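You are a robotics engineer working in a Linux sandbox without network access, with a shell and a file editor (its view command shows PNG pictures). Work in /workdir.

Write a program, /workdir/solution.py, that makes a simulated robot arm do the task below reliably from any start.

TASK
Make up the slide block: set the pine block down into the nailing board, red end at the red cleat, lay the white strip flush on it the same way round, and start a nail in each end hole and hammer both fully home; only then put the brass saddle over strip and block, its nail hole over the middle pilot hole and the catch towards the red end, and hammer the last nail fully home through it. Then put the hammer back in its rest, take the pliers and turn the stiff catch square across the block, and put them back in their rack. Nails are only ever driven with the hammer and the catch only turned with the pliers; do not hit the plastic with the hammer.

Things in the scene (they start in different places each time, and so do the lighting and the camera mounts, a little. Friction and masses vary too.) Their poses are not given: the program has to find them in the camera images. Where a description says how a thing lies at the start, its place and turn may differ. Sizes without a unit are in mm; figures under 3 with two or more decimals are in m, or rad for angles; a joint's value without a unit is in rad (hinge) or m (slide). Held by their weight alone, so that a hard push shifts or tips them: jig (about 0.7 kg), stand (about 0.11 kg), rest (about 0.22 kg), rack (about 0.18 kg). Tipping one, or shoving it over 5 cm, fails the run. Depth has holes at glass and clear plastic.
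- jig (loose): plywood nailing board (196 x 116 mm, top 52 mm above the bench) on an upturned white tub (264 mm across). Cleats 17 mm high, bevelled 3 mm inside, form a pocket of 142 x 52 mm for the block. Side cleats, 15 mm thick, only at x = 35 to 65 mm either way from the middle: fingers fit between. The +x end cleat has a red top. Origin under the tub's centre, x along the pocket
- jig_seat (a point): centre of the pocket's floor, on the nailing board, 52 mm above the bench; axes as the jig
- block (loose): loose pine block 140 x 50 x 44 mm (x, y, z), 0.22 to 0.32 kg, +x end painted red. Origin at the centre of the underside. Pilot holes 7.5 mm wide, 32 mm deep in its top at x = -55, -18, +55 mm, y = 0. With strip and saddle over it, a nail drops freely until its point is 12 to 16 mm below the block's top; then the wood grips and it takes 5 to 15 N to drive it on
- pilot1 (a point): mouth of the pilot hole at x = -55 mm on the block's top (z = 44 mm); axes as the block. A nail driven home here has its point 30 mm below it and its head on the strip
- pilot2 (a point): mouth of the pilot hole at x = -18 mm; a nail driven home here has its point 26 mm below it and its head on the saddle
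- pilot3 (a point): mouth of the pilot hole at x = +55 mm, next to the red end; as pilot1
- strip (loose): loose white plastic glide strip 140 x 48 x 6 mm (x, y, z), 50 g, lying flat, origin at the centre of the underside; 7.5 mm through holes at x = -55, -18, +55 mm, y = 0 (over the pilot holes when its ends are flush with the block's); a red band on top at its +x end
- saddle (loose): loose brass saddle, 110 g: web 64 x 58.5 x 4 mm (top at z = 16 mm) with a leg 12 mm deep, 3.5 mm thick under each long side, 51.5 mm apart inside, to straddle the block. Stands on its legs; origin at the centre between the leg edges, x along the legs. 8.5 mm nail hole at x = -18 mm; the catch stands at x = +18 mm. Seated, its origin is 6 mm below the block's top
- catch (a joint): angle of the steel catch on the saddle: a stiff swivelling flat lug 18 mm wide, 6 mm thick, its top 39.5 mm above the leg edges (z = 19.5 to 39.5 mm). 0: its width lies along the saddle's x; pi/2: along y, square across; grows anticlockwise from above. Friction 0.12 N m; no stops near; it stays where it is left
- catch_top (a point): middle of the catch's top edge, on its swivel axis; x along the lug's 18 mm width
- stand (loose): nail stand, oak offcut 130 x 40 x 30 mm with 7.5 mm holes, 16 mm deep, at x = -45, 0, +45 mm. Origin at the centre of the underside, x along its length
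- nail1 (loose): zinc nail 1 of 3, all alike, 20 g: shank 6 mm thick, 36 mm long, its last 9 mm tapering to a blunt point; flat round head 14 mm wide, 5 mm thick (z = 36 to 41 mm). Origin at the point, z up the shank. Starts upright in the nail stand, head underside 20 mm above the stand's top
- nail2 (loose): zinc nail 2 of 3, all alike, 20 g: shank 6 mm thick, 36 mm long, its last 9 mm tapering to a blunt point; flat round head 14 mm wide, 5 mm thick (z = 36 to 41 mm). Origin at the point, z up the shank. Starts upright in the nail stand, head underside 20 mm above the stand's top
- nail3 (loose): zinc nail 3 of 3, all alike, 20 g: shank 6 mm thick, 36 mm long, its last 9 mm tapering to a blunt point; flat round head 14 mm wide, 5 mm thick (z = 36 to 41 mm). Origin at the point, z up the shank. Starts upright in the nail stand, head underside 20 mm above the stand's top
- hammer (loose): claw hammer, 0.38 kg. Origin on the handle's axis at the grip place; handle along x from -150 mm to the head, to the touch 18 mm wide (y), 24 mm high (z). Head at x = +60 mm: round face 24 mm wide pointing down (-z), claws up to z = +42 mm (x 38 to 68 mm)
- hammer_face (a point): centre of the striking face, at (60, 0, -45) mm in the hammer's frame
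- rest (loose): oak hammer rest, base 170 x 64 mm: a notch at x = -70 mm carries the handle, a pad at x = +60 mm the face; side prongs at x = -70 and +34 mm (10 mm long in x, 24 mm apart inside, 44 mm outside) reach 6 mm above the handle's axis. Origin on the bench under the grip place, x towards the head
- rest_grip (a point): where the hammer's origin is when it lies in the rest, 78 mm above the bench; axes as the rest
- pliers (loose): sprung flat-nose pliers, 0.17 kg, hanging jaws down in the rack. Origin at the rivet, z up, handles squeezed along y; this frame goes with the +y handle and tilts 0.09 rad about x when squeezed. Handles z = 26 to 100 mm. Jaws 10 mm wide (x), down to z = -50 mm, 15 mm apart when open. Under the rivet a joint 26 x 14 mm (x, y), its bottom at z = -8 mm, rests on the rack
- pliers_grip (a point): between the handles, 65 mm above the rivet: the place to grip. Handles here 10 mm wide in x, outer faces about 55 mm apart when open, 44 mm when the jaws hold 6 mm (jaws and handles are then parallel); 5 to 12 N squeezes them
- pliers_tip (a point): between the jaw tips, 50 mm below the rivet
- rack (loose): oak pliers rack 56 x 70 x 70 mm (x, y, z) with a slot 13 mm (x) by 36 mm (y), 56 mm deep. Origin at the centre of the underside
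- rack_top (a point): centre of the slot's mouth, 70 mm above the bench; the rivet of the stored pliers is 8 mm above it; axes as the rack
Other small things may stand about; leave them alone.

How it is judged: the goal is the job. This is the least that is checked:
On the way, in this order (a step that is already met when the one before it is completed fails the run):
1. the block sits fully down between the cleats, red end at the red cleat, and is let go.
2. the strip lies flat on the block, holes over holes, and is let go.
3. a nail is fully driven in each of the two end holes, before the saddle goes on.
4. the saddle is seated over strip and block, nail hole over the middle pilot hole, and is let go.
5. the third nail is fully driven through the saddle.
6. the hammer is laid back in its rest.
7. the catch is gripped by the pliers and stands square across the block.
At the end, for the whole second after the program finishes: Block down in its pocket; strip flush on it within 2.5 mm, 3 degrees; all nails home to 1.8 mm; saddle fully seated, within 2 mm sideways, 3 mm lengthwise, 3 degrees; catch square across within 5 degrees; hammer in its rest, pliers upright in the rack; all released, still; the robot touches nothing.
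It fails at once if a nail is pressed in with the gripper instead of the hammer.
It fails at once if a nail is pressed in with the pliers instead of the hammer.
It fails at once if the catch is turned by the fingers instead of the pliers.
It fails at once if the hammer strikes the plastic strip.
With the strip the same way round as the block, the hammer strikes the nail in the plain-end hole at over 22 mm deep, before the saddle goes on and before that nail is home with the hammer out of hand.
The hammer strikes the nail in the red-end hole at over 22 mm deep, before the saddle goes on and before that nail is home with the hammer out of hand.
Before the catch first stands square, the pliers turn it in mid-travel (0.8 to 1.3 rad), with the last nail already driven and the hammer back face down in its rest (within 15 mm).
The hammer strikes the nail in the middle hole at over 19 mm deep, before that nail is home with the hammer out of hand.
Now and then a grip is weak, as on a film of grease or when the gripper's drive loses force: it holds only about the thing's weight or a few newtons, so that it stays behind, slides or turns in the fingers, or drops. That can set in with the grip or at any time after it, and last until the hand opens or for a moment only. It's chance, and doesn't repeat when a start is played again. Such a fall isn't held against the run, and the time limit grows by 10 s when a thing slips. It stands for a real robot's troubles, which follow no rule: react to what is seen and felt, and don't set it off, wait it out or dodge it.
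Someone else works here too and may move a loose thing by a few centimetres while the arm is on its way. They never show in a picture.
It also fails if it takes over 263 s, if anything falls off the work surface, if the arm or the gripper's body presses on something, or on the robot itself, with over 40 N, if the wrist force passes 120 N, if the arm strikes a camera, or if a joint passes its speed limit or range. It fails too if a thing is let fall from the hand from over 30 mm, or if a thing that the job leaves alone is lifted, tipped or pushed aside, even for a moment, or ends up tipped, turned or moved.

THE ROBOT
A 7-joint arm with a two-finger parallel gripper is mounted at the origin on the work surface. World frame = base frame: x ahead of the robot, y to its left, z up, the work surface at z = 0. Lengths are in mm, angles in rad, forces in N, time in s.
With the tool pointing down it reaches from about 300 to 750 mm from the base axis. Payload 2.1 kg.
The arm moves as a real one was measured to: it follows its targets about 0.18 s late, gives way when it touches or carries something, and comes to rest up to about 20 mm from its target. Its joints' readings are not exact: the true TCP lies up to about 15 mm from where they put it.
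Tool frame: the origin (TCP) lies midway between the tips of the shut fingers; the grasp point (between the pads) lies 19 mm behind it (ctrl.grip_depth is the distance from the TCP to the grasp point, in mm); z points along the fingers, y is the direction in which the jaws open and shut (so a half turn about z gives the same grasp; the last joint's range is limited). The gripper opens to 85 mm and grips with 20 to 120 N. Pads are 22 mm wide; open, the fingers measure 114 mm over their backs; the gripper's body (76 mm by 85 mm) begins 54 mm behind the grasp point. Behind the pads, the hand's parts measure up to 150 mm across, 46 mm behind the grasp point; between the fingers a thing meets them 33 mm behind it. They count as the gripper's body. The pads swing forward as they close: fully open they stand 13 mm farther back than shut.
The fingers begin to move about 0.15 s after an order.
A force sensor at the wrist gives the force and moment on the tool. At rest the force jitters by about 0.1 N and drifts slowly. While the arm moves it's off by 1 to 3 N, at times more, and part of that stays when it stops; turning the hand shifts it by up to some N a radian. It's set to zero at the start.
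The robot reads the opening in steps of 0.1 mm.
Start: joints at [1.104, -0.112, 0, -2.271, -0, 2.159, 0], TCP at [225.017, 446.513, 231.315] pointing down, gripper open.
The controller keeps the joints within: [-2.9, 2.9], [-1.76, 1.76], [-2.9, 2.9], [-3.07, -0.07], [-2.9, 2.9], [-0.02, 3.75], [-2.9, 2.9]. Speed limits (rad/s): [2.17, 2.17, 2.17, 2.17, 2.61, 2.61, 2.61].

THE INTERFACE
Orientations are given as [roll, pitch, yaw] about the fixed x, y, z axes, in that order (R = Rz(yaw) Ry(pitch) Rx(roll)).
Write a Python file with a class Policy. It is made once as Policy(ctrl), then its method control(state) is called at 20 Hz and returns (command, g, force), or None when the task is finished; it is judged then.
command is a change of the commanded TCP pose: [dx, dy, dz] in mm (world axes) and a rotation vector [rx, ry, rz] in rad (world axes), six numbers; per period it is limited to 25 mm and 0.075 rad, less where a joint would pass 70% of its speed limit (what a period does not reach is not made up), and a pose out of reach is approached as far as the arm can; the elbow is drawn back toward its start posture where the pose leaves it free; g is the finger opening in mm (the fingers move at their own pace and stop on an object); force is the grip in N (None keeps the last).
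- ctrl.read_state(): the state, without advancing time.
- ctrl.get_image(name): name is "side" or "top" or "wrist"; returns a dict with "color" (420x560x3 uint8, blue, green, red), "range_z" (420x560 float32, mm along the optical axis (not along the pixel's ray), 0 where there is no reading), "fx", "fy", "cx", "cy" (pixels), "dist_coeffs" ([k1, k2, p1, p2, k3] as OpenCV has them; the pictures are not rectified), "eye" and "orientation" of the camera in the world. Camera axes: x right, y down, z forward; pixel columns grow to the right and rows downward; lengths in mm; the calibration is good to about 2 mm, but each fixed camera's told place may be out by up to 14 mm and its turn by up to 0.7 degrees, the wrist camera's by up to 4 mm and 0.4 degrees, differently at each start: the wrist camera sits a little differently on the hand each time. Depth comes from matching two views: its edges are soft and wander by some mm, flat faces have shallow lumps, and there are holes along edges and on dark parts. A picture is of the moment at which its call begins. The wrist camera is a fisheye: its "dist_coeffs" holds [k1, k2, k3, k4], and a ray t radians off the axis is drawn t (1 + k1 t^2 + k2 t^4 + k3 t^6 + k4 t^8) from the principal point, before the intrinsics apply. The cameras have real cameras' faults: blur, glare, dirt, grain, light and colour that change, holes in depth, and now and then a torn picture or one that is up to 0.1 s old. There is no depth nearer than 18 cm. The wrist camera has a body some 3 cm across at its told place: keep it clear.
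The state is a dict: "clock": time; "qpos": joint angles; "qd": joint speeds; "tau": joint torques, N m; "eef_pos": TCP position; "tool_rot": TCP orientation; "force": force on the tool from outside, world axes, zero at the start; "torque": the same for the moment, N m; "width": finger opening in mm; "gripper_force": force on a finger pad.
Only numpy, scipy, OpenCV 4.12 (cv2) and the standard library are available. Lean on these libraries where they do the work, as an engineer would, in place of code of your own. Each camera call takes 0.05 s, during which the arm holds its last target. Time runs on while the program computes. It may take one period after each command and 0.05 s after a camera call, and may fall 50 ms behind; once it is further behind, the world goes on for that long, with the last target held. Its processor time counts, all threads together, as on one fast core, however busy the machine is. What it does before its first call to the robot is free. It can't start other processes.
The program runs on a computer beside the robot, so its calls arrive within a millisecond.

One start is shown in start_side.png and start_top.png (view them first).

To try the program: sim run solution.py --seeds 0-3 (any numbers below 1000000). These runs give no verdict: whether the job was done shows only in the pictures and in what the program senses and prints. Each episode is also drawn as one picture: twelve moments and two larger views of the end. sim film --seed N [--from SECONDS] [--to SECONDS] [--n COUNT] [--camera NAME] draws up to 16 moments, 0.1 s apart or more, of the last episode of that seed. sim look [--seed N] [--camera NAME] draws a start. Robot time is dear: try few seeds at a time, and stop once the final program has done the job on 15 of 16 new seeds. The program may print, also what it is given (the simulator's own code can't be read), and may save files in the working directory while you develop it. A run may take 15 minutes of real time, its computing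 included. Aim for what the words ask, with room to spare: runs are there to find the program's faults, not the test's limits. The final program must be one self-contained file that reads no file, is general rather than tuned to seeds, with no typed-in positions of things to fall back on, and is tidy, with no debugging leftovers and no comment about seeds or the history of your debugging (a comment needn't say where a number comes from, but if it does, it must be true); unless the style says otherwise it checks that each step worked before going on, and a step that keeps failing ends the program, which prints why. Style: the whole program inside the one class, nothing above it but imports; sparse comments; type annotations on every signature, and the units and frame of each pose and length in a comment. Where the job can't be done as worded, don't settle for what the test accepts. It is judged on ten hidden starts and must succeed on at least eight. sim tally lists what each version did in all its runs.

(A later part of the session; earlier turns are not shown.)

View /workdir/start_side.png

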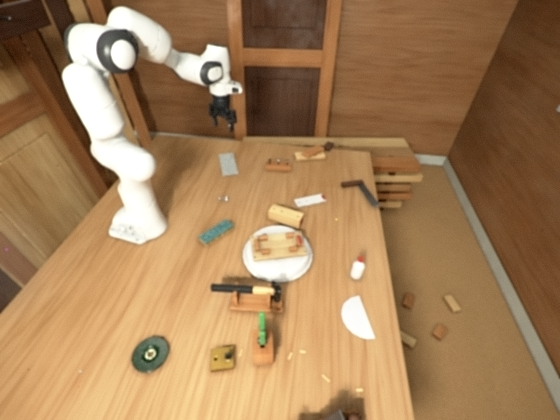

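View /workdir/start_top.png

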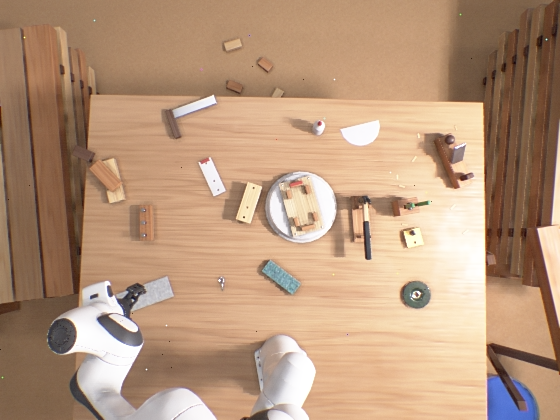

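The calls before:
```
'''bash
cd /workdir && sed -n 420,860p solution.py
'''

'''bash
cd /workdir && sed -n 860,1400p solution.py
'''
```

```text
    def level_look(self) -> SimpleNamespace:
        view = self.look()
        view.bench, cam = self.bench_plane(view), view.cam.copy()
        cam[:3, :3] = Rotation.align_vectors([0, 0, 1], cam[:3, :3] @ view.bench[:3])[0].as_matrix() @ cam[:3, :3]
        cam[2, 3] = view.bench[3]
        return self.aim(view, cam)

    def calibrate(self, views: list[SimpleNamespace]) -> None:
        # Fits joint offsets, camera mount and depth scale so that bench and things stay put between the views.
        names, sights = ("jig", "block", "strip", "saddle", "stand"), []
        for i, view in enumerate(views):
            for k, name in enumerate(names):
                if np.hypot(*(self.places[name] - view.cam)[:2, 3]) < 0.8 * view.cam[2, 3]:
                    T, score = self.find(view, name, self.places[name], 24, 0.1)
                    if score > 0.8:
                        top = self.models[name].solids[0, 2, 1]
                        sights.append((i, k, top, np.linalg.inv(view.cam) @ T @ self.pose(z=top)))

        def errors(x: ndarray) -> ndarray:
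            cams = [self.camera(view.q, x) for view in views]
            out = [(x[:7] - self.OFFSETS) / 0.002, x[7:14] / np.repeat([2.4, 0.004, 0.002], [3, 3, 1])]
            for view, cam in zip(views, cams):
                out += [(cam[2, :2] - view.bench[:2]) / 4e-4, [(cam[2, 3] - view.bench[3] * (1 + x[13])) / 0.15]]
            for i, k, top, seen in sights:
                eye, T, mark = cams[i][:3, 3], cams[i] @ seen, x[14 + 3 * k:17 + 3 * k]
                hit = eye + (T[:3, 3] - eye) * (top - eye[2]) / (T[2, 3] - eye[2])
                out += [(hit[:2] - mark[:2]) / (0.25 if names[k] in ("block", "strip") else 0.45),
                        [self.wrap(self.yaw(T) - mark[2]) / 0.005]]
            return np.concatenate(out)

        start = np.r_[self.calib, np.ravel([(*self.places[n][:2, 3], self.yaw(self.places[n])) for n in names])]
        scale = np.r_[np.repeat([0.01, 2, 0.004], [7, 3, 4]), np.tile([5, 5, 0.01], len(names))]
        # Any one thing may have been moved between the views, so each in turn is left out of a first fit.
        owner = np.r_[np.full(14 + 3 * len(views), -1), np.repeat([k for _, k, _, _ in sights], 3)]
        rough = [least_squares(lambda x: errors(x) * np.where(owner == k, 0.01, 1), start, x_scale=scale, max_nfev=3).x
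                 for k in range(len(names))]
        start = min(rough, key=lambda x: np.log1p(errors(x) ** 2 / 4).sum())
        self.calib = least_squares(errors, start, x_scale=scale, loss="cauchy", f_scale=2, max_nfev=10).x[:14]
        self.sense(self.ctrl.read_state())
        self.jump(self.hand)

    def station(self, x: float, y: float, z: float, yaw: float) -> ndarray:
        # Hand pose (mm, world) that puts the camera at x, y, z (mm, world).
        return self.pose(x, y, z, yaw) @ self.pose(*-self.mount[:3, 3])

    def survey(self) -> Generator:
        views, best = [self.level_look()], {}
        for station in self.STATIONS:
            yield from self.travel(self.station(*station))
            yield from self.settle()
            views.append(view := self.level_look())
            for name in ("jig", "block", "strip", "saddle", "stand", "rest", "rack"):
                if name == "rest":
                    T, score = self.match_depth(view, "stowed", self.pose(*view.cam[:2, 3]), 300, np.pi)
                else:
                    T, score = self.find(view, name, self.pose(*view.cam[:2, 3]), 300, np.pi / 2)
                score -= 0.1 * np.hypot(*(T - view.cam)[:2, 3]) / view.cam[2, 3]
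                if score > best.get(name, (0.5,))[0]:
                    best[name] = score, view, T
        for name in ("jig", "block", "strip", "saddle", "stand", "rest", "rack"):
            if name not in best:
                raise RuntimeError(f"the {name} was not found")
            self.places[name] = best[name][2]
        between = (self.places["block"] + self.places["strip"])[:2, 3] / 2
        yield from self.travel(self.station(*between, 280, 1.0))
        yield from self.settle()
        views.append(self.level_look())
        self.calibrate(views)
        for name, (_, view, T) in best.items():
            T = self.camera(view.q, self.calib) @ np.linalg.inv(view.cam) @ T
            self.places[name] = self.pose(*T[:2, 3], 0, self.yaw(T))
        self.places["hammer"] = self.places["rest"] @ self.pose(z=78)
        self.places["pliers"] = self.places["rack"] @ self.pose(z=78)
        for i, x in enumerate((-45, 0, 45)):
            self.places[f"nail{i + 1}"] = self.places["stand"] @ self.pose(x, 0, 14)
        points = np.vstack([self.apply(self.camera(view.q, self.calib), self.cloud(view, 3)) for view in views])
        points = points[(points[:, 2] > 5) & (abs(np.hypot(*points[:, :2].T) - 550) < 300)]
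        points = points[KDTree(self.obstacles()[:, :2]).query(points[:, :2])[0] > 45]
        points = points[KDTree(points).query_ball_point(points, 10, return_length=True) > 6]
        self.clutter = points[np.unique(points // 8, axis=0, return_index=True)[1]]
        self.vacant = [self.places["block"], self.places["strip"]]

    # ---------------------------------------------------------------- motion

    def sense(self, state: dict) -> None:
        self.state = state
        self.reading = self.frames(state["qpos"])[-1]  # mm, uncalibrated base frame
        self.links = self.frames(state["qpos"] + self.calib[:7])
        self.hand = self.links[-1]  # mm, world
        self.forces.append(np.array(state["force"]))
        self.pad_forces.append(state["gripper_force"])
        self.trail.append(self.hand)

    def jump(self, T: ndarray) -> None:
        # Sets the wanted hand pose (mm, world) with no speed attached to the change.
        self.goal, self.goals = T, deque([T] * 3, maxlen=3)

    def servo(self) -> ndarray:
        # The arm is a soft spring with joint friction: work out the joint torques the wanted motion needs and
        # put the command as far from the goal as gives them. Metres, rad and N m in here, world axes.
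        si, qd, f = np.repeat([1e-3, 1], 3), self.state["qd"], self.FRICTION
        axes, joints = self.links[:7, :3, 2], self.links[:7, :3, 3]
        J, flange = (np.c_[np.cross(axes, self.apply(self.hand, (0, 0, z)) - joints) / 1e3, axes].T for z in (0, 173.4))
        K = flange.T * np.repeat([390, 14.6], 3) @ flange + np.diag([40, 30, 50, 25, 35, 25, 10])
        D = flange.T * np.repeat([34.5, 1.9], 3) @ flange + np.diag([4, 6, 5, 5, 3, 2, 1])
        M = 6 * flange[:3].T @ flange[:3] + np.diag([0.8, 1.1, 0.8, 0.3, 0.22, 0.22, 0.15])
        inverse, null = np.linalg.pinv(J), np.linalg.svd(J)[2][-1]
        self.elbow += 0.2 * (null * (qd @ null) - self.elbow)  # joint speeds of the elbow's drift
        self.load += 0.3 * (np.clip(-self.state["force"][2], 0, 5) - self.load)
        path = [*self.goals, self.goal]
        v0, v1, v2 = (si * self.gap(b, a) / self.DT for a, b in zip(path, path[1:]))
        error, slip = si * self.gap(path[0], self.hand) + 0.015 * v0, v0 - J @ qd
        if not self.touching:
            rate = (0.5 + 0.3 * (abs(qd) < 0.004)) / (1 + (np.linalg.norm(v1[:3]) / 0.13) ** 2)
            self.trim = np.clip(self.trim + self.DT * rate * f * np.clip(inverse @ error / 0.003, -1, 1), -f, f)
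        idle = K @ null  # torque that the command has no say over
        self.trim -= 0.1 * idle * (idle @ self.trim) / (idle @ idle)
        torque = (f * np.tanh((inverse @ (v2 + 6 * error + 0.6 * slip) + 2 * self.elbow) / 0.003)
                  + inverse @ v2 * (1.4, 0.4, 1.3, 0.2, 0.2, 0.1, 0.07)
                  + D @ inverse @ (0.7 * v1 + 0.3 * v2) + M @ inverse @ (v2 - v1) / self.DT
                  + J[2] * (1.7 + self.load) + (-0.3, 0, -0.27, 0, -0.1, -0.15, -0.03) + self.trim)
        step = (si * (self.gap(self.goal, self.hand) - self.gap(self.command, self.reading)) - 0.02 * v2
                + J @ np.linalg.solve(K, torque) + 0.25 * error + 0.06 * slip)
        step /= max(1, np.linalg.norm(step[:3]) / 0.0245, np.linalg.norm(step[3:]) / 0.073,
                    abs(inverse @ step).max() / 0.068)
        step /= si
        self.command = self.nudge(self.command, step)
        self.goals.append(self.goal)
        return step

    def wait(self, seconds: float) -> Generator:
        for _ in range(round(seconds / self.DT)):
            yield
            name = self.held
            if name and (self.state["width"] < self.hold_width - 4 or max(self.pad_forces) < 0.02):
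                self.places[name], self.held, self.least_force = self.hand @ self.grip, None, 0
                self.astray.add(name)
                raise RuntimeError(f"the {name} slipped out of the fingers")
            if max(self.pad_forces) < self.least_force:
                raise RuntimeError(f"the grip on the {name} is weak")

    def ramp(self, length: float, speed: float, accel: float) -> ndarray:
        # Share of a smooth move done after each period (mm, mm/s, mm/s^2).
        length = max(length, 0.01)
        speed = min(speed, np.sqrt(length * accel))
        cruise, start = (np.ones(int(np.ceil(t / self.DT))) for t in (length / speed, speed / accel))
        rate = np.convolve(np.convolve(cruise, start), (1, 2, 3, 3, 2, 1))
        return np.cumsum(rate) / rate.sum()

    def obstacles(self, *but: str) -> ndarray:
        # Points on top of everything except the held thing and those named (mm, world).
        around = np.linspace(0, 2 * np.pi, 80)
        tub = self.apply(self.places["jig"], np.c_[128 * np.cos(around), 128 * np.sin(around), np.full(80, 40)])
        return np.vstack([self.clutter, tub] + [self.apply(T, self.shape(name).peaks)
                                                for name, T in self.places.items() if name not in (self.held, *but)])

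    def room(self, hand: ndarray, opening: float, *but: str) -> float:
        # Least distance (mm) that hand and load keep from other things on the way straight down to a pose (mm, world).
        points = self.obstacles(*but)
        points = points[np.hypot(*(points - hand[:3, 3])[:, :2].T) < 240]
        points = (points - np.arange(0, 180, 8)[:, None, None] * (0, 0, 1)).reshape(-1, 3)
        points = points[points[:, 2] > -8]
        parts = [(hand, np.r_[self.finger_solids(opening), self.BODY])]
        if self.held:
            parts.append((hand @ self.grip, self.shape(self.held).solids))
        return float(min((abs(self.apply(np.linalg.inv(frame), points)[:, None] - boxes.mean(2))
                          - np.ptp(boxes, axis=2) / 2).max(2).min(initial=99) for frame, boxes in parts))

    @staticmethod
    def roomiest(options: Sequence, room: Callable[[Any], float], enough: float) -> Any:
        # The first option with enough room (mm), or else the one with the most.
        rooms = []
        for option in options:
            rooms.append(room(option))
            if rooms[-1] > enough:
                break
        return options[np.argmax(rooms)]

    def clear_height(self, a: ndarray, b: ndarray) -> float:
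        # Lowest TCP height (mm, world) at which hand and load pass from a to b (mm, world).
        hang, radius = 0.0, 75.0
        if self.held:
            solids = self.shape(self.held).solids
            low = self.apply(self.grip, solids.transpose(0, 2, 1)).reshape(-1, 3)
            hang = max(0.0, -low[:, 2].min(), -self.grip[2, 3])
            radius = max(radius, np.hypot(*low[:, :2].T).max() + 35)
        points = self.obstacles() if "jig" in self.places else np.zeros((0, 3))
        distance = KDTree(np.linspace(a[:2], b[:2], 40)).query(points[:, :2])[0]
        return max(points[distance < radius, 2].max(initial=10) + hang + 22,
                   points[distance < 140, 2].max(initial=0) - 35)

    def move(self, goal: ndarray, speed: float = 400, over: float = -np.inf) -> Generator:
        # To a hand pose (mm, world), crossing at no less than the height `over` (mm, world).
        start = self.goal
        a, b = start[:3, 3], goal[:3, 3]
        yaws = [self.wrap(self.yaw(T) - bearing) + bearing for T in (start, goal)
                for bearing in [np.arctan2(T[1, 3], T[0, 3])]]
        tilts = [Rotation.from_matrix((self.pose(yaw=-yaw) @ T)[:3, :3]).as_rotvec()
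                 for yaw, T in zip(yaws, (start, goal))]
        up, down = max(over - a[2], 0), max(over - b[2], 0)
        way = b - a + (0, 0, down - up)
        length = max(np.linalg.norm(way), 330 * abs(yaws[1] - yaws[0]), 500 * np.linalg.norm(tilts[1] - tilts[0]))
        rise, cross, fall = self.ramp(up, 250, 700), self.ramp(length, speed, 800), self.ramp(down, 250, 700)
        fall = fall if down else np.ones(1)
        cross = np.r_[np.zeros(np.argmax(up * (1 - rise) < 15)), cross]
        fall = np.r_[np.zeros(np.argmax(length * (1 - cross) < 15)), fall]
        for i in range(max(map(len, (rise, cross, fall)))):
            r, c, f = (s[min(i, len(s) - 1)] for s in (rise, cross, fall))
            self.goal = (self.pose(*(a + c * way + (0, 0, r * up - f * down)), yaws[0] + c * (yaws[1] - yaws[0]))
                         @ self.twist(np.r_[0, 0, 0, tilts[0] + c * (tilts[1] - tilts[0])]))
            yield from self.wait(self.DT)

    def within_reach(self, T: ndarray) -> ndarray:
        # A viewing pose (mm, world) drawn in to where the arm still moves well.
        radius = np.hypot(*T[:2, 3])
        return self.nudge(T, np.r_[T[:2, 3] * (np.clip(radius, 330, 745) / radius - 1), 0, 0, 0, 0])

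    def travel(self, goal: ndarray) -> Generator:
        far = self.apart(goal, self.goal) > 15
        yield from self.move(goal, over=self.clear_height(self.goal[:3, 3], goal[:3, 3]) if far else -np.inf)

    def lift(self, height: float, speed: float = 200) -> Generator:
        # Straight up by a height (mm).
        self.touching = False
        yield from self.move(self.pose(z=height) @ self.goal, speed)

    def settle(self, tolerance: float = np.inf) -> Generator:
        # Until the hand is still and sideways within a tolerance (mm) of its goal, or for as long as that may take.
        for _ in range(8 if np.isinf(tolerance) else 30):
            yield from self.wait(self.DT)
            error, drift = self.gap(self.goal, self.hand), self.gap(self.hand, self.trail[0])
            if (np.linalg.norm(drift[:3]) + 100 * np.linalg.norm(drift[3:]) < 0.5
                    and np.hypot(*error[:2]) + 40 * np.linalg.norm(error[3:]) < tolerance):
                return

    def lower(self, goal: ndarray, speed: float, limit: float) -> Generator:
        # Down to a hand pose (mm, world) at a speed (mm/s), making up any side step at the outset.
        # Stops and returns True if pushed back with more than the limit (N).
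        start, rest = self.goal, np.mean(self.forces, axis=0)[2]
        way = self.gap(goal, start)
        down, side = self.ramp(abs(way[2]), speed, 500), self.ramp(np.hypot(*way[:2]), 150, 500)
        for i in range(max(len(down), len(side)) + 3):
            done = way * side[min(i, len(side) - 1)]
            done[2] = way[2] * down[min(i, len(down) - 1)]
            self.goal = self.nudge(start, done)
            yield from self.wait(self.DT)
            if self.forces[-1][2] - rest > limit:
                self.jump(self.pose(z=self.hand[2, 3] - self.goal[2, 3]) @ self.goal)
                self.touching = True
                return True
        return False

    def fingers(self, opening: float) -> Generator:
        # To an opening (mm), or until they stop on something.
        self.opening = opening
        yield from self.wait(0.2)
        widths = deque(maxlen=3)
        for _ in range(40):
            yield from self.wait(self.DT)
            widths.append(self.state["width"])
            if len(widths) == 3 and np.ptp(widths) < 0.25:
                return

    # ---------------------------------------------------------------- finding things

    def shift(self, name: str, T: ndarray) -> float:
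        # Records a thing's pose (mm, world) and returns how far it moved (mm). What lies on it moves along.
        old, moved = self.places[name], self.apart(T, self.places[name])
        reach = {"jig": 100, "stand": 65, "rest": 30, "rack": 30}.get(name, 0) if moved > 6 else 0
        for other, P in self.places.items():
            if other == name or (other != self.held and P[2, 3] > 5 and np.hypot(*(P - old)[:2, 3]) < reach):
                self.places[other] = T @ np.linalg.inv(old) @ P
        return moved

    def approach(self, name: str, above: ndarray) -> Generator:
        # Brings the hand to a pose (mm) in a thing's frame, following the thing if it has been moved.
        # Returns the view from there.
        for _ in range(5):
            yield from self.travel(self.within_reach(self.places[name] @ above))
            yield from self.settle()
            for _ in range(2):
                view = self.look()
                T, score = self.find(view, name, self.places[name], 72, 0.5)
                if score > 0.65:
                    break
            else:
                yield from self.search(name)
                continue
            if self.shift(name, T) < 6:
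                return view
        raise RuntimeError(f"the {name} could not be made out")

    def overlook(self, T: ndarray) -> Generator:
        # Returns a view from high above a pose (mm, world). The hand hides a different side on each try.
        yaw = np.arctan2(T[1, 3], T[0, 3]) / 2 + (0, 0, 1.3, -1.3, 2)[self.attempt]
        yield from self.travel(self.within_reach(self.station(*T[:2, 3], 380, yaw)))
        yield from self.settle()
        return self.look()

    def search(self, name: str) -> Generator:
        old = self.places[name]
        T, score = self.find((yield from self.overlook(old)), name, old, 200, 0.9)
        if score < 0.65:
            self.astray.add(name)
            raise RuntimeError(f"the {name} is not to be seen")
        self.shift(name, T)

    def strays(self, view: SimpleNamespace, name: str, reach: float) -> tuple[ndarray, ndarray]:
        # Depth points (mm, world) within reach (mm) of where a thing was, and which belong to nothing else known.
        points = self.apply(view.cam, self.cloud(view, 1) * (1 + self.calib[13]))
        points = points[(abs(points - self.places[name][:3, 3])[:, :2] < reach).all(1)]
        on_tub = np.hypot(*(points - self.places["jig"][:3, 3])[:, :2].T) < 137
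        stray = points[:, 2] > np.where(on_tub, 42.5, 2.5)
        for other, T in self.places.items():
            if other != name:
                local = self.apply(np.linalg.inv(T), points[stray])[:, None]
                solids = self.shape(other).solids + ((-3, 3), (-3, 3), (-60, 2.5))
                stray[stray] = ~((local > solids[..., 0]) & (local < solids[..., 1])).all(2).any(1)
        return points, stray

    def find_fallen(self, name: str) -> Generator:
        # Finds a flat-topped thing that has come down anywhere, level or leaning.
        view = yield from self.overlook(self.places[name])
        points, stray = self.strays(view, name, 220)
        points, cam, top = points[stray], view.cam, self.models[name].solids[0, 2, 1]
        random, best = np.random.default_rng(0), (0.65, None)
        for _ in range(4):
            if len(points) < 300:
                break
            seeds = points[random.integers(len(points), size=40)]
            patches = points[KDTree(points).query(seeds, 120)[1]]
            normals = np.linalg.svd(patches - patches.mean(1, keepdims=True), full_matrices=False)[2][:, 2]
            on = ((abs(points @ normals.T - (patches.mean(1) * normals).sum(1)) < 1.5)
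                  & (np.linalg.norm(points[:, None] - seeds, axis=2) < 130))
            on = on[:, (on.sum(0) * (abs(normals[:, 2]) > 0.75)).argmax()]
            face, points = points[on], points[~on]
            normal = np.linalg.svd(face - face.mean(0), full_matrices=False)[2][2]
            lean = Rotation.align_vectors(normal * np.sign(normal[2]), (0, 0, 1))[0]
            plane = self.twist(np.r_[face.mean(0), lean.as_rotvec()])
            T, score = self.find(self.aim(view, np.linalg.inv(plane) @ cam), name, self.pose(z=-top), 48, np.pi / 2)
            if score > best[0] and (plane @ T)[2, 3] > -3:
                best = score, plane @ T
        if best[1] is None or self.contrast(self.aim(view, cam), name, best[1]) < 0.06:
            raise RuntimeError(f"the {name} is lost or no longer lies face up")
        self.places[name] = best[1]

    def nail_at(self, view: SimpleNamespace, mouth: ndarray) -> ndarray | None:
        # Centre of the head's top of a nail in the hole with this mouth (mm, world), in the mouth's frame (mm).
        points = self.points_near(view, mouth @ self.pose(z=12), 30) + (0, 0, 12)
        around = np.hypot(*points[:, :2].T)
        ground = points[(abs(around - 14) < 3) & (abs(points[:, 2]) < 2.5), 2]
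        points = points[(around < 13) & (abs(points[:, 2] - 21) < 18)]
        if len(points) < 30:
            return None
        top = points[points[:, 2] > np.percentile(points[:, 2], 75) - 2]
        centre = top.mean(0)
        core = top[np.hypot(*(top - centre)[:, :2].T) < 3.5, 2]
        if len(core) < 8 or np.ptp(top[:, :2], axis=0).max() > 19 or np.hypot(*centre[:2]) > 6:
            return None
        return np.r_[centre[:2], np.median(core) - (np.median(ground) if len(ground) > 20 else 0)]

    def lying_nail(self, view: SimpleNamespace, name: str, reach: float, turn: float) -> tuple[ndarray, float]:
        # Level pose (mm, world) on the ground under the head of a lying nail, x towards its point, within
        # reach (mm) and turn (rad) of where it was, and a score up to 1.
        cell, guess = 2.0 if reach > 30 else 0.5, self.places[name]
        points, stray = self.strays(view, name, reach + 50)
        span, patch = (np.arange(-r, r + 0.1, cell) for r in (reach + 36, 36))
        grid = np.dstack(np.meshgrid(span, span)) + guess[:2, 3]
        distance, nearest = KDTree(points[:, :2]).query(grid)
        height, stray = points[nearest, 2].astype("f4"), stray[nearest] & (distance < 2.5)
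        ground = cv2.morphologyEx(height, cv2.MORPH_OPEN, np.ones((int(11 / cell) * 2 + 1,) * 2, "u1"))
        relief, (x, y), matches = np.clip(height - ground - 1, 0, 15) * stray, np.meshgrid(patch, patch), []
        for yaw in self.yaw(guess) + np.linspace(-turn, turn, 41):
            u, v = x * np.cos(yaw) + y * np.sin(yaw), abs(y * np.cos(yaw) - x * np.sin(yaw))
            head, shank = (abs(u) < 3.5) & (v < 7), (abs(u - 17) < 17) & (v < 3.5)
            shape = np.where(head, 6 + np.sqrt(abs(49 - v ** 2)), shank * (9.5 - 0.17 * u))
            shape = cv2.GaussianBlur(shape.astype("f4"), (0, 0), 1.2 / cell)
            weight = ((abs(u - 12) < 21) & (v < 10)) * (1 + np.clip(u, 0, 30) / 20).astype("f4")
            least, _, (column, row), _ = cv2.minMaxLoc(cv2.matchTemplate(relief, shape, cv2.TM_SQDIFF, mask=weight))
            matches.append((1 - least / ((shape * weight) ** 2).sum(), row, column, yaw, weight > 0))
        score, row, column, yaw, under = max(matches, key=lambda match: match[0])
        z = np.median(ground[row:row + len(patch), column:column + len(patch)][under]) + 0.5
        return self.pose(*grid[row + len(patch) // 2, column + len(patch) // 2], z, yaw), float(score)

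    def refine(self, view: SimpleNamespace, name: str) -> None:
        # Sharpens the pose of a part on the jig with this view and a second one, which must agree.
        spread = (1.2, 1.2, 0, 0, 0, 0.015)
        A, a = self.match_edges(view, name, self.places[name], spread)
        for _ in range(3):
            B, b = self.match_edges(self.look(), name, self.places[name], spread)
            if min(a, b) > 0.5 and np.hypot(*(A - B)[:2, 3]) < 0.8:
                self.places[name] = self.nudge(A, self.gap(B, A) / 2)
                return
            A, a = B, b
        raise RuntimeError(f"the {name} is not where it was put")

    def inspect(self, name: str) -> Generator:
        # Backs off from a part just put on the jig and measures it.
        above = self.pose(20, 0, self.models[name].solids[0, 2, 1] + 62)
        yield from self.move(self.within_reach(self.places[name] @ above), over=self.goal[2, 3] + 45)
        yield from self.settle()
        for _ in range(2):
            view = self.look()
            T, score = self.find(view, name, self.places[name], 12, 0.15)
            top = T @ self.pose(z=self.models[name].solids[0, 2, 1])
            heights = [self.height_at(view, top @ self.pose(x, y), 4) - top[2, 3]
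                       for x, y in ((-26, -15), (-26, 15), (0, -15), (0, 15))]
            if score > 0.65 and np.nanmax(np.abs(heights)) < 1.8:
                self.places[name] = T
                self.refine(view, name)
                self.astray.discard(name)
                return
        self.astray.add(name)
        raise RuntimeError(f"the {name} does not sit fully down")

    # ---------------------------------------------------------------- handling

    def choose_grip(self, name: str) -> tuple[ndarray, float]:
        # Pose of the pad tips (mm, thing's frame) that keeps the hand off the neighbours, and the width there (mm).
        x, z, width, extra, _, _ = self.GRIPS[name]
        shifts = {"block": (0, 9, -9, 18, -18), "strip": (0, 15, -15, 30, -30), "saddle": (0, 11, -11, 22, -22),
                  "hammer": (0, -10, -20), "pliers": (0,)}[name]
        pitches = {"saddle": (0, 0.2, -0.2, 0.4, -0.4, 0.6, -0.6), "hammer": (0, -0.2)}.get(name, (0,))
        grips = [(self.twist((x + shift, 0, z + 11 * abs(pitch), 0, pitch, 0)), width)
                 for pitch in pitches for shift in shifts]
        if name == "saddle":
            # By the ends of the web, with the tips high enough to let the legs start down the block.
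            grips[15:15] = [(self.pose(0, shift, 9, yaw), 64) for shift in (0, 8, -8, 15, -15) for yaw in (1.571, -1.571)]

        def room(grip: tuple[ndarray, float]) -> float:
            hand = self.places[name] @ grip[0] @ self.pose(z=-self.pad_retreat(grip[1]))
            return self.room(hand, grip[1] + extra, name, self.HOLDERS.get(name, name))

        tips, width = self.roomiest(grips, room, 4)
        self.opening = width + extra
        return tips, width

    def pick(self, name: str, tips: ndarray, width: float) -> Generator:
        # Comes down on a thing, takes hold of it with the pad tips at a pose (mm, thing's frame) where it has
        # this width (mm), and lifts it clear.
        place, (force, clear) = self.places[name], self.GRIPS[name.rstrip("123")][4:]
```

```text
        place, (force, clear) = self.places[name], self.GRIPS[name.rstrip("123")][4:]
        goal = place @ tips @ self.pose(z=-self.pad_retreat(width))
        if np.linalg.norm(self.gap(goal, self.goal)[3:]) > 0.12 or self.apart(goal, self.goal) > 55:
            yield from self.travel(self.pose(z=(self.goal - goal)[2, 3]) @ goal)
        if (yield from self.lower(goal, 110, 6)) and self.hand[2, 3] > goal[2, 3] + 2.5:
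            self.astray.add(name)
            raise RuntimeError(f"the fingers met something on the way to the {name}")
        self.opening, self.squeeze = width + 7, force
        yield from self.settle(1.0)
        self.touching = True
        for self.opening in np.arange(width + 4, width - 3, -1.5):
            yield from self.wait(self.DT)
        yield from self.fingers(self.PLIERS_AJAR if name == "pliers" else 0)
        if not -5 < self.state["width"] - width < 2.5:
            self.astray.add(name)
            raise RuntimeError(f"the fingers missed the {name}")
        # The pads centre the thing and line it up; only the hand's errors along their faces remain.
        error = self.gap(np.linalg.inv(self.hand) @ goal, np.eye(4)) * (1, 0, 1, 0, 1, 0)
        self.held, self.grip = name, self.twist(error) @ np.linalg.inv(goal) @ place
        self.first_grip, self.free_width = self.grip.copy(), width + self.GRIPS[name.rstrip("123")][3] - 3
        self.hold_width, self.least_force = self.state["width"], 1.5 if name == "pliers" else 0.4 * force
        try:
            yield from self.lift(clear, 130)
            if self.check_grip(self.look()) > 4:
                raise RuntimeError(f"the {name} slides in the fingers")
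        except RuntimeError:
            self.least_force = 0
            if self.held:
                self.jump(self.goal)
                yield from self.lower(goal, 60, 6)
                yield from self.release()
            self.places[name] = place
            raise
        if name not in self.HOLDERS:
            self.least_force = 0

    def release(self) -> Generator:
        name, self.held, self.least_force = self.held, None, 0
        T = self.hand @ self.grip
        self.places[name] = self.pose(*T[:3, 3], self.yaw(T))
        self.opening = self.free_width
        for _ in range(30):
            yield
            if self.state["width"] > self.opening - 1.5:
                break
        self.touching = False

    def check_grip(self, view: SimpleNamespace) -> float:
        # Measures how the held thing sits in the fingers and returns how far it has moved there (mm).
        if self.held.startswith("nail"):
            return 0.0
        T = self.pliers_in_hand(view) if self.held == "pliers" else self.outline_in_hand(view)
        if T is None:
            return np.inf
        moved = self.gap(np.linalg.inv(view.hand) @ T, self.grip)
        self.grip = self.nudge(self.grip, moved)
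        return float(np.linalg.norm(moved[:3]) + 50 * np.linalg.norm(moved[3:]))

    def swung(self) -> float:
        # How far the held thing has turned between the pads since it was picked up (rad).
        return abs(self.gap(self.grip, self.first_grip)[4])

    def slipped(self, view: SimpleNamespace, z: float, pitch: float) -> ndarray:
        # Pose of the held thing (mm, world) had it slid by z (mm) and turned between the pads.
        return view.hand @ self.twist((0, 0, 14 + z, 0, pitch, 0)) @ self.pose(z=-14) @ self.grip

    def pliers_in_hand(self, view: SimpleNamespace) -> ndarray | None:
        x, _, z = self.pliers_offset(view, view.hand @ self.grip)
        if np.isnan(z):
            return None
        if abs(x) < 3.5:
            return self.slipped(view, z, 0) @ self.pose(0.4 * x)
        return self.slipped(view, 60 - np.hypot(x, 60 - z), -np.arctan(x / (60 - z)))

    def outline_in_hand(self, view: SimpleNamespace) -> ndarray | None:
        name, axes = self.held, [0, 1, 2, 3, 4, 5] if abs(self.grip[1, 1]) > 0.7 else [1, 0, 2, 4, 3, 5]
        tight, loose = np.array([(1.2, 0.8, 0.4, 0, 0.006, 0.008), (2.5, 0.6, 2, 0, 0.04, 0.006)])[:, axes]
        T, fit = self.match_edges(view, name, view.hand @ self.grip, tight, True)
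        if fit > 0.75:
            return self.match_edges(view, name, T, loose, True)[0] if name == "hammer" else T
        pitches = np.arange(-0.3, 0.7, 0.07) if name == "hammer" else np.arange(-0.4, 0.45, 0.1)
        best, score = max((self.match_edges(view, name, self.slipped(view, z, pitch), loose, True)
                           for z in (0, -6, -12) for pitch in pitches), key=lambda match: match[1])
        if score > max(fit + 0.15, 0.6):
            return best
        return T if fit > 0.5 else None

    def hand_for(self, T: ndarray, height: float = 0) -> ndarray:
        # Hand pose that holds the load a height (mm) above the pose T (mm, both in the same frame).
        return self.pose(z=height) @ T @ np.linalg.inv(self.grip)

    def short_of(self, T: ndarray) -> float:
        # How far the load still is above the pose T (mm, world).
        return float((self.hand @ self.grip - T)[2, 3])

    def fetch(self, name: str) -> Generator:
        # Picks up block, strip or saddle from wherever it lies.
        if self.held == name:
            return
        if fallen := name in self.astray:
            yield from self.find_fallen(name)
            self.astray.discard(name)
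        tips, _ = self.choose_grip(name)
        rise = self.models[name].solids[0, 2, 1] + 200 - (tips @ self.mount)[2, 3]
        above = self.pose(0 if name == "saddle" else 12, 0, rise) @ tips
        if fallen:
            yield from self.travel(self.pose(z=rise) @ self.places[name] @ tips)
            yield from self.settle()
            T, fit = self.match_edges(self.look(), name, self.places[name], (1.5, 1.5, 0, 0, 0, 0.02))
            if fit > 0.6:
                self.places[name] = T
        else:
            yield from self.approach(name, above)
        yield from self.pick(name, *self.choose_grip(name))

    def carry(self, name: str, height: float, aside: float) -> Generator:
        # Holds block, strip or saddle at a height over the jig, some way aside from the camera (mm), and returns
        # the view. If the grip has become too poor to place it with, sets it down to be picked up anew.
        yield from self.fetch(name)
        origin = self.places[name]
        shift = aside * np.array([np.cos(self.yaw(self.grip)), -np.sin(self.yaw(self.grip))])
        view = yield from self.approach("jig", self.hand_for(self.pose(*shift, height)))
        if np.isinf(self.check_grip(view)) or self.swung() > 0.3:
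            self.grip = self.first_grip
            yield from self.travel(self.hand_for(origin, 55))
            yield from self.lower(self.hand_for(origin, -3), 50, 4)
            yield from self.release()
            self.astray.add(name)
            raise RuntimeError(f"the {name} has turned in the fingers")
        return view

    def feel_in(self, seat: ndarray, speed: float, limit: float, swing: tuple[float, float]) -> Generator:
        # Lowers the load to a pose (mm, world). If it catches, works it to and fro by up to `swing` (mm in the
        # seat's x and y) under light pressure. Returns whether it went down.
        yield from self.lower(self.hand_for(seat, -3), speed, limit)
        for t in np.arange(0, 3, self.DT):
            if self.short_of(seat) < (6 if self.held in self.HOLDERS else 4.2):
                return True
            x, y = np.multiply(swing, min(1, 0.3 + t / 1.5))
            wiggle = self.pose(x * np.sin(4.4 * t), y * np.sin(7 * t), 0, 0.012 * y * np.sin(3.1 * t))
            self.goal = self.hand_for(seat @ wiggle, self.short_of(seat) - 3)
            yield from self.wait(self.DT)
        self.jump(self.hand)
        return False

    def take_tool(self, name: str) -> Generator:
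        if self.held == name:
            return
        self.opening = sum(self.GRIPS[name][2:4])
        if not (yield from self.in_holder(name)):
            raise RuntimeError(f"the {name} is not in the {self.HOLDERS[name]}")
        yield from self.pick(name, *self.choose_grip(name))

    def in_holder(self, name: str) -> Generator:
        # Looks from above whether a tool is properly in its holder, and notes its pose if so.
        holder = self.HOLDERS[name]
        view = yield from self.approach(holder, self.pose(22, 0, 150) if name == "hammer" else self.pose(46, 0, 205))
        seat = self.places[holder] @ self.pose(z=78)
        if name == "hammer":
            T = self.match_edges(view, name, seat, (4, 1.5, 0, 0, 0, 0.015))[0]
            errors = [self.height_at(view, T @ self.pose(x, 0, 12), 3) - 90 for x in (-70, -30, 15)]
        else:
            T, errors = seat, self.pliers_offset(view, seat) / (1.5, 1.5, 0.8)
        self.places[name] = T
        return bool(np.isfinite(errors).any() and np.nanmax(np.abs(errors)) < 5)

    def stow(self, name: str) -> Generator:
        yield from self.take_tool(name)
        self.least_force, holder = 0, self.HOLDERS[name]
        spots = [(35, -40, 128), (35, 55, 128), (35, -40, 245)] if name == "hammer" else [(35, 0, 142), (35, 0, 200)]
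        aside = self.roomiest([self.hand_for(self.pose(*spot)) for spot in spots],
                              lambda T: self.room(self.places[holder] @ T, self.hold_width, holder), 14)
        self.check_grip((yield from self.approach(holder, aside)))
        seat = self.places[holder] @ self.pose(z=78)
        clear, swing = (24, (1, 3)) if name == "hammer" else (47, (4, 1))
        yield from self.move(self.hand_for(seat, clear), over=aside[2, 3])
        yield from self.settle(0.7)
        if not (yield from self.feel_in(seat, 40, 3, swing)):
            raise RuntimeError(f"the {name} will not go down")
        yield from self.release()
        yield from self.lift(40)
        if not (yield from self.in_holder(name)):
            raise RuntimeError(f"the {name} does not sit in the {holder}")

    def right_hammer(self) -> Generator:
        # Stands a hammer that has swung head down on a vacant patch of bench, on its face and the end of its
        # handle, between the loosened fingers, and grips it anew.
        standing = self.twist((10, 0, 37, 0, -0.166, 0))
        self.grip, self.least_force = self.first_grip, 0
        ends = [self.hand_for(self.pose(*T[:2, 3], np.arctan2(T[1, 3], T[0, 3]) + yaw) @ standing)
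                for yaw in (-1.4, 1.4, -0.7, 0.7, 2.2, -2.2) for T in self.vacant]
        end = self.roomiest(ends, lambda T: min(self.room(T, 30), self.room(T @ self.pose(65, 0, -11), 30)), 20)
        leaning = end @ self.twist((0, 0, 0, 0, -0.33, 0))
        start = self.nudge(leaning, np.r_[65 * end[:2, 0], 0, 0, 0, 0])
        yield from self.move(self.pose(z=65) @ start, 300, self.clear_height(self.goal[:3, 3], start[:3, 3]) + 35)
        yield from self.settle()
        yield from self.lower(start, 40, 4)
        # Held lightly and drawn back, the hammer pivots on the rim of its face.
        self.opening = self.GRIPS["hammer"][2] - 0.25
        yield from self.move(self.pose(z=-8) @ leaning, 45)
        yield from self.move(self.pose(z=-5) @ end, 200)
        yield from self.settle()
        if self.hand[2, 3] > end[2, 3] + 9:
            raise RuntimeError("the hammer will not come level")
        self.jump(end)
        self.held = None
        yield from self.fingers(24)
        self.touching = False
        yield from self.settle(1.5)
        self.places["hammer"] = end @ self.first_grip
        yield from self.pick("hammer", np.linalg.inv(self.first_grip) @ self.pose(z=self.pad_retreat(18)), 18)

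    # ---------------------------------------------------------------- the job

    def seat_block(self) -> Generator:
        yield from self.carry("block", 102, 0)
        seat = self.places["jig"] @ self.pose(z=52)
        yield from self.move(self.hand_for(seat, 22))
        yield from self.settle(1.0)
        yield from self.feel_in(seat, 35, 6, (3, 3))
        yield from self.release()
        self.places["block"][2, 3] = 52
        yield from self.inspect("block")
        if self.apart(self.places["block"], seat) > 3.5 or self.contrast(self.look(), "block", seat) < 0:
            raise RuntimeError("the block is not in its pocket the right way round")

    def lay_strip(self) -> Generator:
        self.refine((yield from self.carry("strip", 122, 65)), "block")
        seat = self.places["block"] @ self.pose(z=44)
        yield from self.move(self.hand_for(seat, 5), over=self.hand_for(seat, 20)[2, 3])
        yield from self.settle(0.4)
        yield from self.lower(self.hand_for(seat, -3), 15, 1.5)
        yield from self.release()
        self.places["strip"][2, 3] = 96
        yield from self.inspect("strip")
        if self.apart(self.places["strip"], seat) > 1.2:
            raise RuntimeError("the strip is not flush")

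    def mouth(self, index: int) -> ndarray:
        # Top of the hole in strip or saddle that a nail goes into (mm, world).
        cover, top = ("saddle", 16) if index == 2 else ("strip", 6)
        return self.places[cover] @ self.pose(self.HOLES[index], 0, top)

    def nail_from_stand(self, name: str, hole: ndarray) -> Generator:
        # `hole` is the mouth of the nail's hole (mm, stand's frame). Returns False if it is empty.
        view = yield from self.approach("stand", hole @ self.pose(20, 0, 78))
        hole = self.places["stand"] @ hole
        if (head := self.nail_at(view, hole)) is None:
            head = self.nail_at(view := self.look(), hole)
        if head is None or head[2] < 20:
            return False
        T = self.match_edges(view, "nail", hole @ self.pose(*head[:2], -16), (0.7, 0.7, 0, 0, 0, 0))[0]
        lean = (np.linalg.inv(hole) @ T)[0, 3]
        self.places[name] = T
        x, z, width = self.GRIPS["nail"][:3]
        yield from self.pick(name, self.pose(x, 0, z), width)
        self.grip[0, 3] -= lean if abs(lean) > 1 else 0
        return True

    def nail_from_ground(self, name: str) -> Generator:
        spot, score = self.lying_nail((yield from self.overlook(self.places[name])), name, 220, np.pi)
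        if score < 0.64:
            raise RuntimeError(f"{name} is lost")
        self.places[name] = spot
        half_turn = self.pose(yaw=np.pi * (abs(self.wrap(self.yaw(spot) - np.arctan2(spot[1, 3], spot[0, 3]))) > 2.3))
        yield from self.travel(self.within_reach(spot @ half_turn @ self.pose(25, 0, 75)))
        yield from self.settle()
        spots = [self.lying_nail(self.look(), name, 16, 0.4)[0] for _ in range(3)]
        spot = self.nudge(spot, np.median([self.gap(T, spot) for T in spots], axis=0))
        # A lying nail rests on the rim of its head and slopes down to its point.
        self.places[name] = spot @ self.twist((0, 0, 7.3, 0, 0.147 - np.pi / 2, 0)) @ self.pose(z=-38.5)
        yield from self.move(spot @ half_turn @ self.pose(z=45), over=self.goal[2, 3])
        yield from self.pick(name, np.linalg.inv(self.places[name]) @ spot @ half_turn @ self.pose(z=2), 14)

    def nail_stands(self, index: int) -> Generator:
        # Backs off, and looks whether the nail stands in its hole on the jig.
        mouth = self.mouth(index)
        yield from self.move(self.within_reach(mouth @ self.pose(25, 0, 78)), over=mouth[2, 3] + 58)
        yield from self.settle()
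        for _ in range(2):
            if (head := self.nail_at(self.look(), mouth)) is not None and 7 < head[2] < 131 - mouth[2, 3]:
                self.places[f"nail{index + 1}"] = mouth @ self.pose(*head[:2], head[2] - 41)
                return True
        return False

    def start_nail(self, index: int) -> Generator:
        name, cover = f"nail{index + 1}", "saddle" if index == 2 else "strip"
        if self.held != name:
            self.opening, hole = sum(self.GRIPS["nail"][2:4]), self.pose(45 * (index - 1), 0, 30)
            off_mouth, off_stand = (np.hypot(*(T - self.places[name])[:2, 3])
                                    for T in (self.mouth(index), self.places["stand"] @ hole))
            if off_mouth < 20 and (yield from self.nail_stands(index)):
                return
            if off_stand > 30 or not (yield from self.nail_from_stand(name, hole)):
                yield from self.nail_from_ground(name)
        above = np.linalg.inv(self.places["jig"]) @ self.mouth(index) @ self.pose(8, 0, 52)
        self.refine((yield from self.approach("jig", above)), cover)
        mouth = self.mouth(index)
        if self.grip[2, 2] < 0.5:
            # A nail picked up lying is brought in from the side, with the hand nearly level.
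            mouth = mouth @ self.pose(yaw=1.9 - np.pi * (self.grip[0, 2] > 0))
            yield from self.move(self.hand_for(mouth, 30), 250, self.hand_for(mouth, 30)[2, 3])
        tries = [(0, 0)] + [(r * np.cos(a), r * np.sin(a)) for r in (3, 5.5) for a in np.arange(6) * np.pi / 3 + r]
        for x, y in tries:
            yield from self.move(self.hand_for(mouth @ self.pose(x, y), 4 if self.touching else 9))
            self.touching = False
            yield from self.settle(0.6)
            # The point stops 6 mm inside the block, well short of where the wood grips.
            yield from self.lower(self.hand_for(mouth @ self.pose(x, y), 90 - mouth[2, 3]), 28, 2.5)
            if (self.hand @ self.grip)[2, 3] < 93:
                break
        else:
            raise RuntimeError(f"{name} does not enter its hole")
        yield from self.release()
        if not (yield from self.nail_stands(index)):
            raise RuntimeError(f"{name} is not standing in its hole")

    def blow(self, home: ndarray, proud: float) -> Generator:
        # Strikes a nail that stands `proud` (mm); `home` is the hammer's pose on it when driven (mm, world).
        # Returns how proud the hammer felt it afterwards (mm).
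        self.touching = False
        yield from self.move(self.hand_for(home, proud + 20), 250)
        self.touching, lowest = True, np.inf
        for height in (19, 16, 11, 4, -3, -9, -12, -12, -12, -12):
            self.goal = self.hand_for(home, proud + height)
            yield from self.wait(self.DT)
            lowest = min(lowest, self.short_of(home))
        self.jump(self.hand_for(home, self.short_of(home)))
        return lowest

    def drive(self, index: int, head: ndarray) -> Generator:
        # `head` is the centre of the nail's top (mm, frame of its hole's mouth).
        home, proud = self.mouth(index) @ self.pose(*head[:2] / 2, 5) @ self.pose(-60, 0, 45), head[2] - 5
        yield from self.move(self.hand_for(home, proud + 6), over=self.hand_for(home, 32)[2, 3])
        yield from self.settle(1.2)
        # Blows follow only once a light touch has shown that the nail, not the plastic, is under the face.
        if not (yield from self.lower(self.hand_for(home, max(proud - 6, -3)), 25, 2)):
            raise RuntimeError("the hammer does not find the nail")
        level = self.short_of(home)
        # The grip gives a little under each blow, so the hand ends somewhat lower than the nail's travel.
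        done = level - proud - 1.5
        for _ in range(4):
            before, level = level, (yield from self.blow(home, level))
            if level < done or (level < done + 3 and before - level < 1):
                break
        yield from self.lift(15)

    def hammer_home(self, indices: Sequence[int]) -> Generator:
        yield from self.take_tool("hammer")
        for _ in range(4):
            view = yield from self.approach("jig", self.pose(50, -40, 176))
            if self.check_grip(view) > 12 or self.swung() > 0.17:
                raise RuntimeError("the hammer has turned in the fingers")
            heads = {index: self.nail_at(view, self.mouth(index)) for index in indices}
            proud = [index for index, head in heads.items() if head is not None and head[2] > 5.8]
            if not proud and all(head is not None for head in heads.values()):
                for index in indices:
                    self.places[f"nail{index + 1}"] = self.mouth(index) @ self.pose(z=-36)
                return
            for index in proud:
                yield from self.drive(index, heads[index])
        raise RuntimeError("a nail will not go home")

    def fit_saddle(self) -> Generator:
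        view = yield from self.carry("saddle", 125, 48)
        self.refine(view, "strip")
        seat = self.pose(z=-6) @ self.places["strip"]
        yield from self.move(self.hand_for(seat, 16), over=self.hand_for(seat, 28)[2, 3])
        yield from self.settle(0.4)
        yield from self.feel_in(seat, 18, 3, (0.7, 2))
        yield from self.release()
        self.places["saddle"][2, 3] = 90
        yield from self.inspect("saddle")
        if np.hypot(*(self.places["saddle"] - seat)[:2, 3]) > 1.6:
            raise RuntimeError("the saddle's hole is not over the pilot hole")

    def see_catch(self) -> Generator:
        # With the pliers in hand: returns the catch's angle.
        view = yield from self.approach("jig", self.hand_for(self.pose(62, 0, 190)))
        self.refine(view, "saddle")
        self.refine(view, "strip")
        if self.check_grip(view) > 12:
            raise RuntimeError("the pliers have slid in the fingers")
        return self.catch_angle([view] + [self.look() for _ in range(5)])

    def turn_catch(self) -> Generator:
        yield from self.take_tool("pliers")
        angle = yield from self.see_catch()
        rivet = self.places["saddle"] @ self.pose(18, 0, 74)
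        yield from self.move(self.hand_for(rivet @ self.pose(yaw=angle), 20), over=self.goal[2, 3])
        yield from self.settle(0.7)
        if (yield from self.lower(self.hand_for(rivet @ self.pose(yaw=angle)), 30, 2)):
            raise RuntimeError("the jaws landed on the catch")
        self.hold_width, self.squeeze, self.touching = 30, 60, True
        for self.opening in np.arange(self.PLIERS_AJAR, 42, -1.5):
            yield from self.wait(self.DT)
        yield from self.fingers(0)
        bite, self.touching = self.state["width"], False
        square = self.pose(*rivet[:3, 3], self.yaw(self.places["strip"]) + np.pi / 2 + self.WIND_UP)
        yield from self.move(self.hand_for(square), 250)
        yield from self.settle(1.4)
        # Jaws that lie flat on the catch have set its angle more exactly than the camera can tell.
        flat = abs(self.state["width"] - bite) < 0.8 and 37 < bite < 44
        yield from self.fingers(self.PLIERS_AJAR)
        self.hold_width = self.state["width"]
        yield from self.lift(26, 100)
        if abs((yield from self.see_catch()) - np.pi / 2) > 0.17 or not flat:
            raise RuntimeError("the catch is not square")

    def recover(self) -> Generator:
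        # Gets the hand clear after a setback. A tool goes back to be gripped anew.
        self.jump(self.goal)
        self.least_force = 0
        if not self.held and self.opening < self.state["width"] + 1:
            yield from self.fingers(min(85, self.state["width"] + 8))
        if self.held == "pliers":
            yield from self.fingers(self.PLIERS_AJAR)
        yield from self.lift(25)
        if self.held in self.HOLDERS:
            lost = np.isinf(self.check_grip(self.look()))
            if self.held == "hammer" and (lost or self.swung() > 0.22):
                yield from self.right_hammer()
            else:
                yield from self.stow(self.held)

    def persist(self, step: Callable[..., Generator], *args: Any) -> Generator:
        for self.attempt in range(5):
            try:
                if self.attempt:
                    yield from self.recover()
                return (yield from step(*args))
            except RuntimeError as error:
                why = error
                print(f"{step.__name__}, try {self.attempt + 1}: {why}")
        raise RuntimeError(f"{step.__name__} keeps failing: {why}")

    def run(self) -> Generator:
        yield from self.persist(self.survey)
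        yield from self.persist(self.seat_block)
        yield from self.persist(self.lay_strip)
        yield from self.persist(self.start_nail, 0)
        yield from self.persist(self.start_nail, 1)
        yield from self.persist(self.hammer_home, (0, 1))
        yield from self.persist(self.stow, "hammer")
        yield from self.persist(self.fit_saddle)
        yield from self.persist(self.start_nail, 2)
        yield from self.persist(self.hammer_home, (2,))
        yield from self.persist(self.stow, "hammer")
        yield from self.persist(self.turn_catch)
        yield from self.persist(self.stow, "pliers")
```

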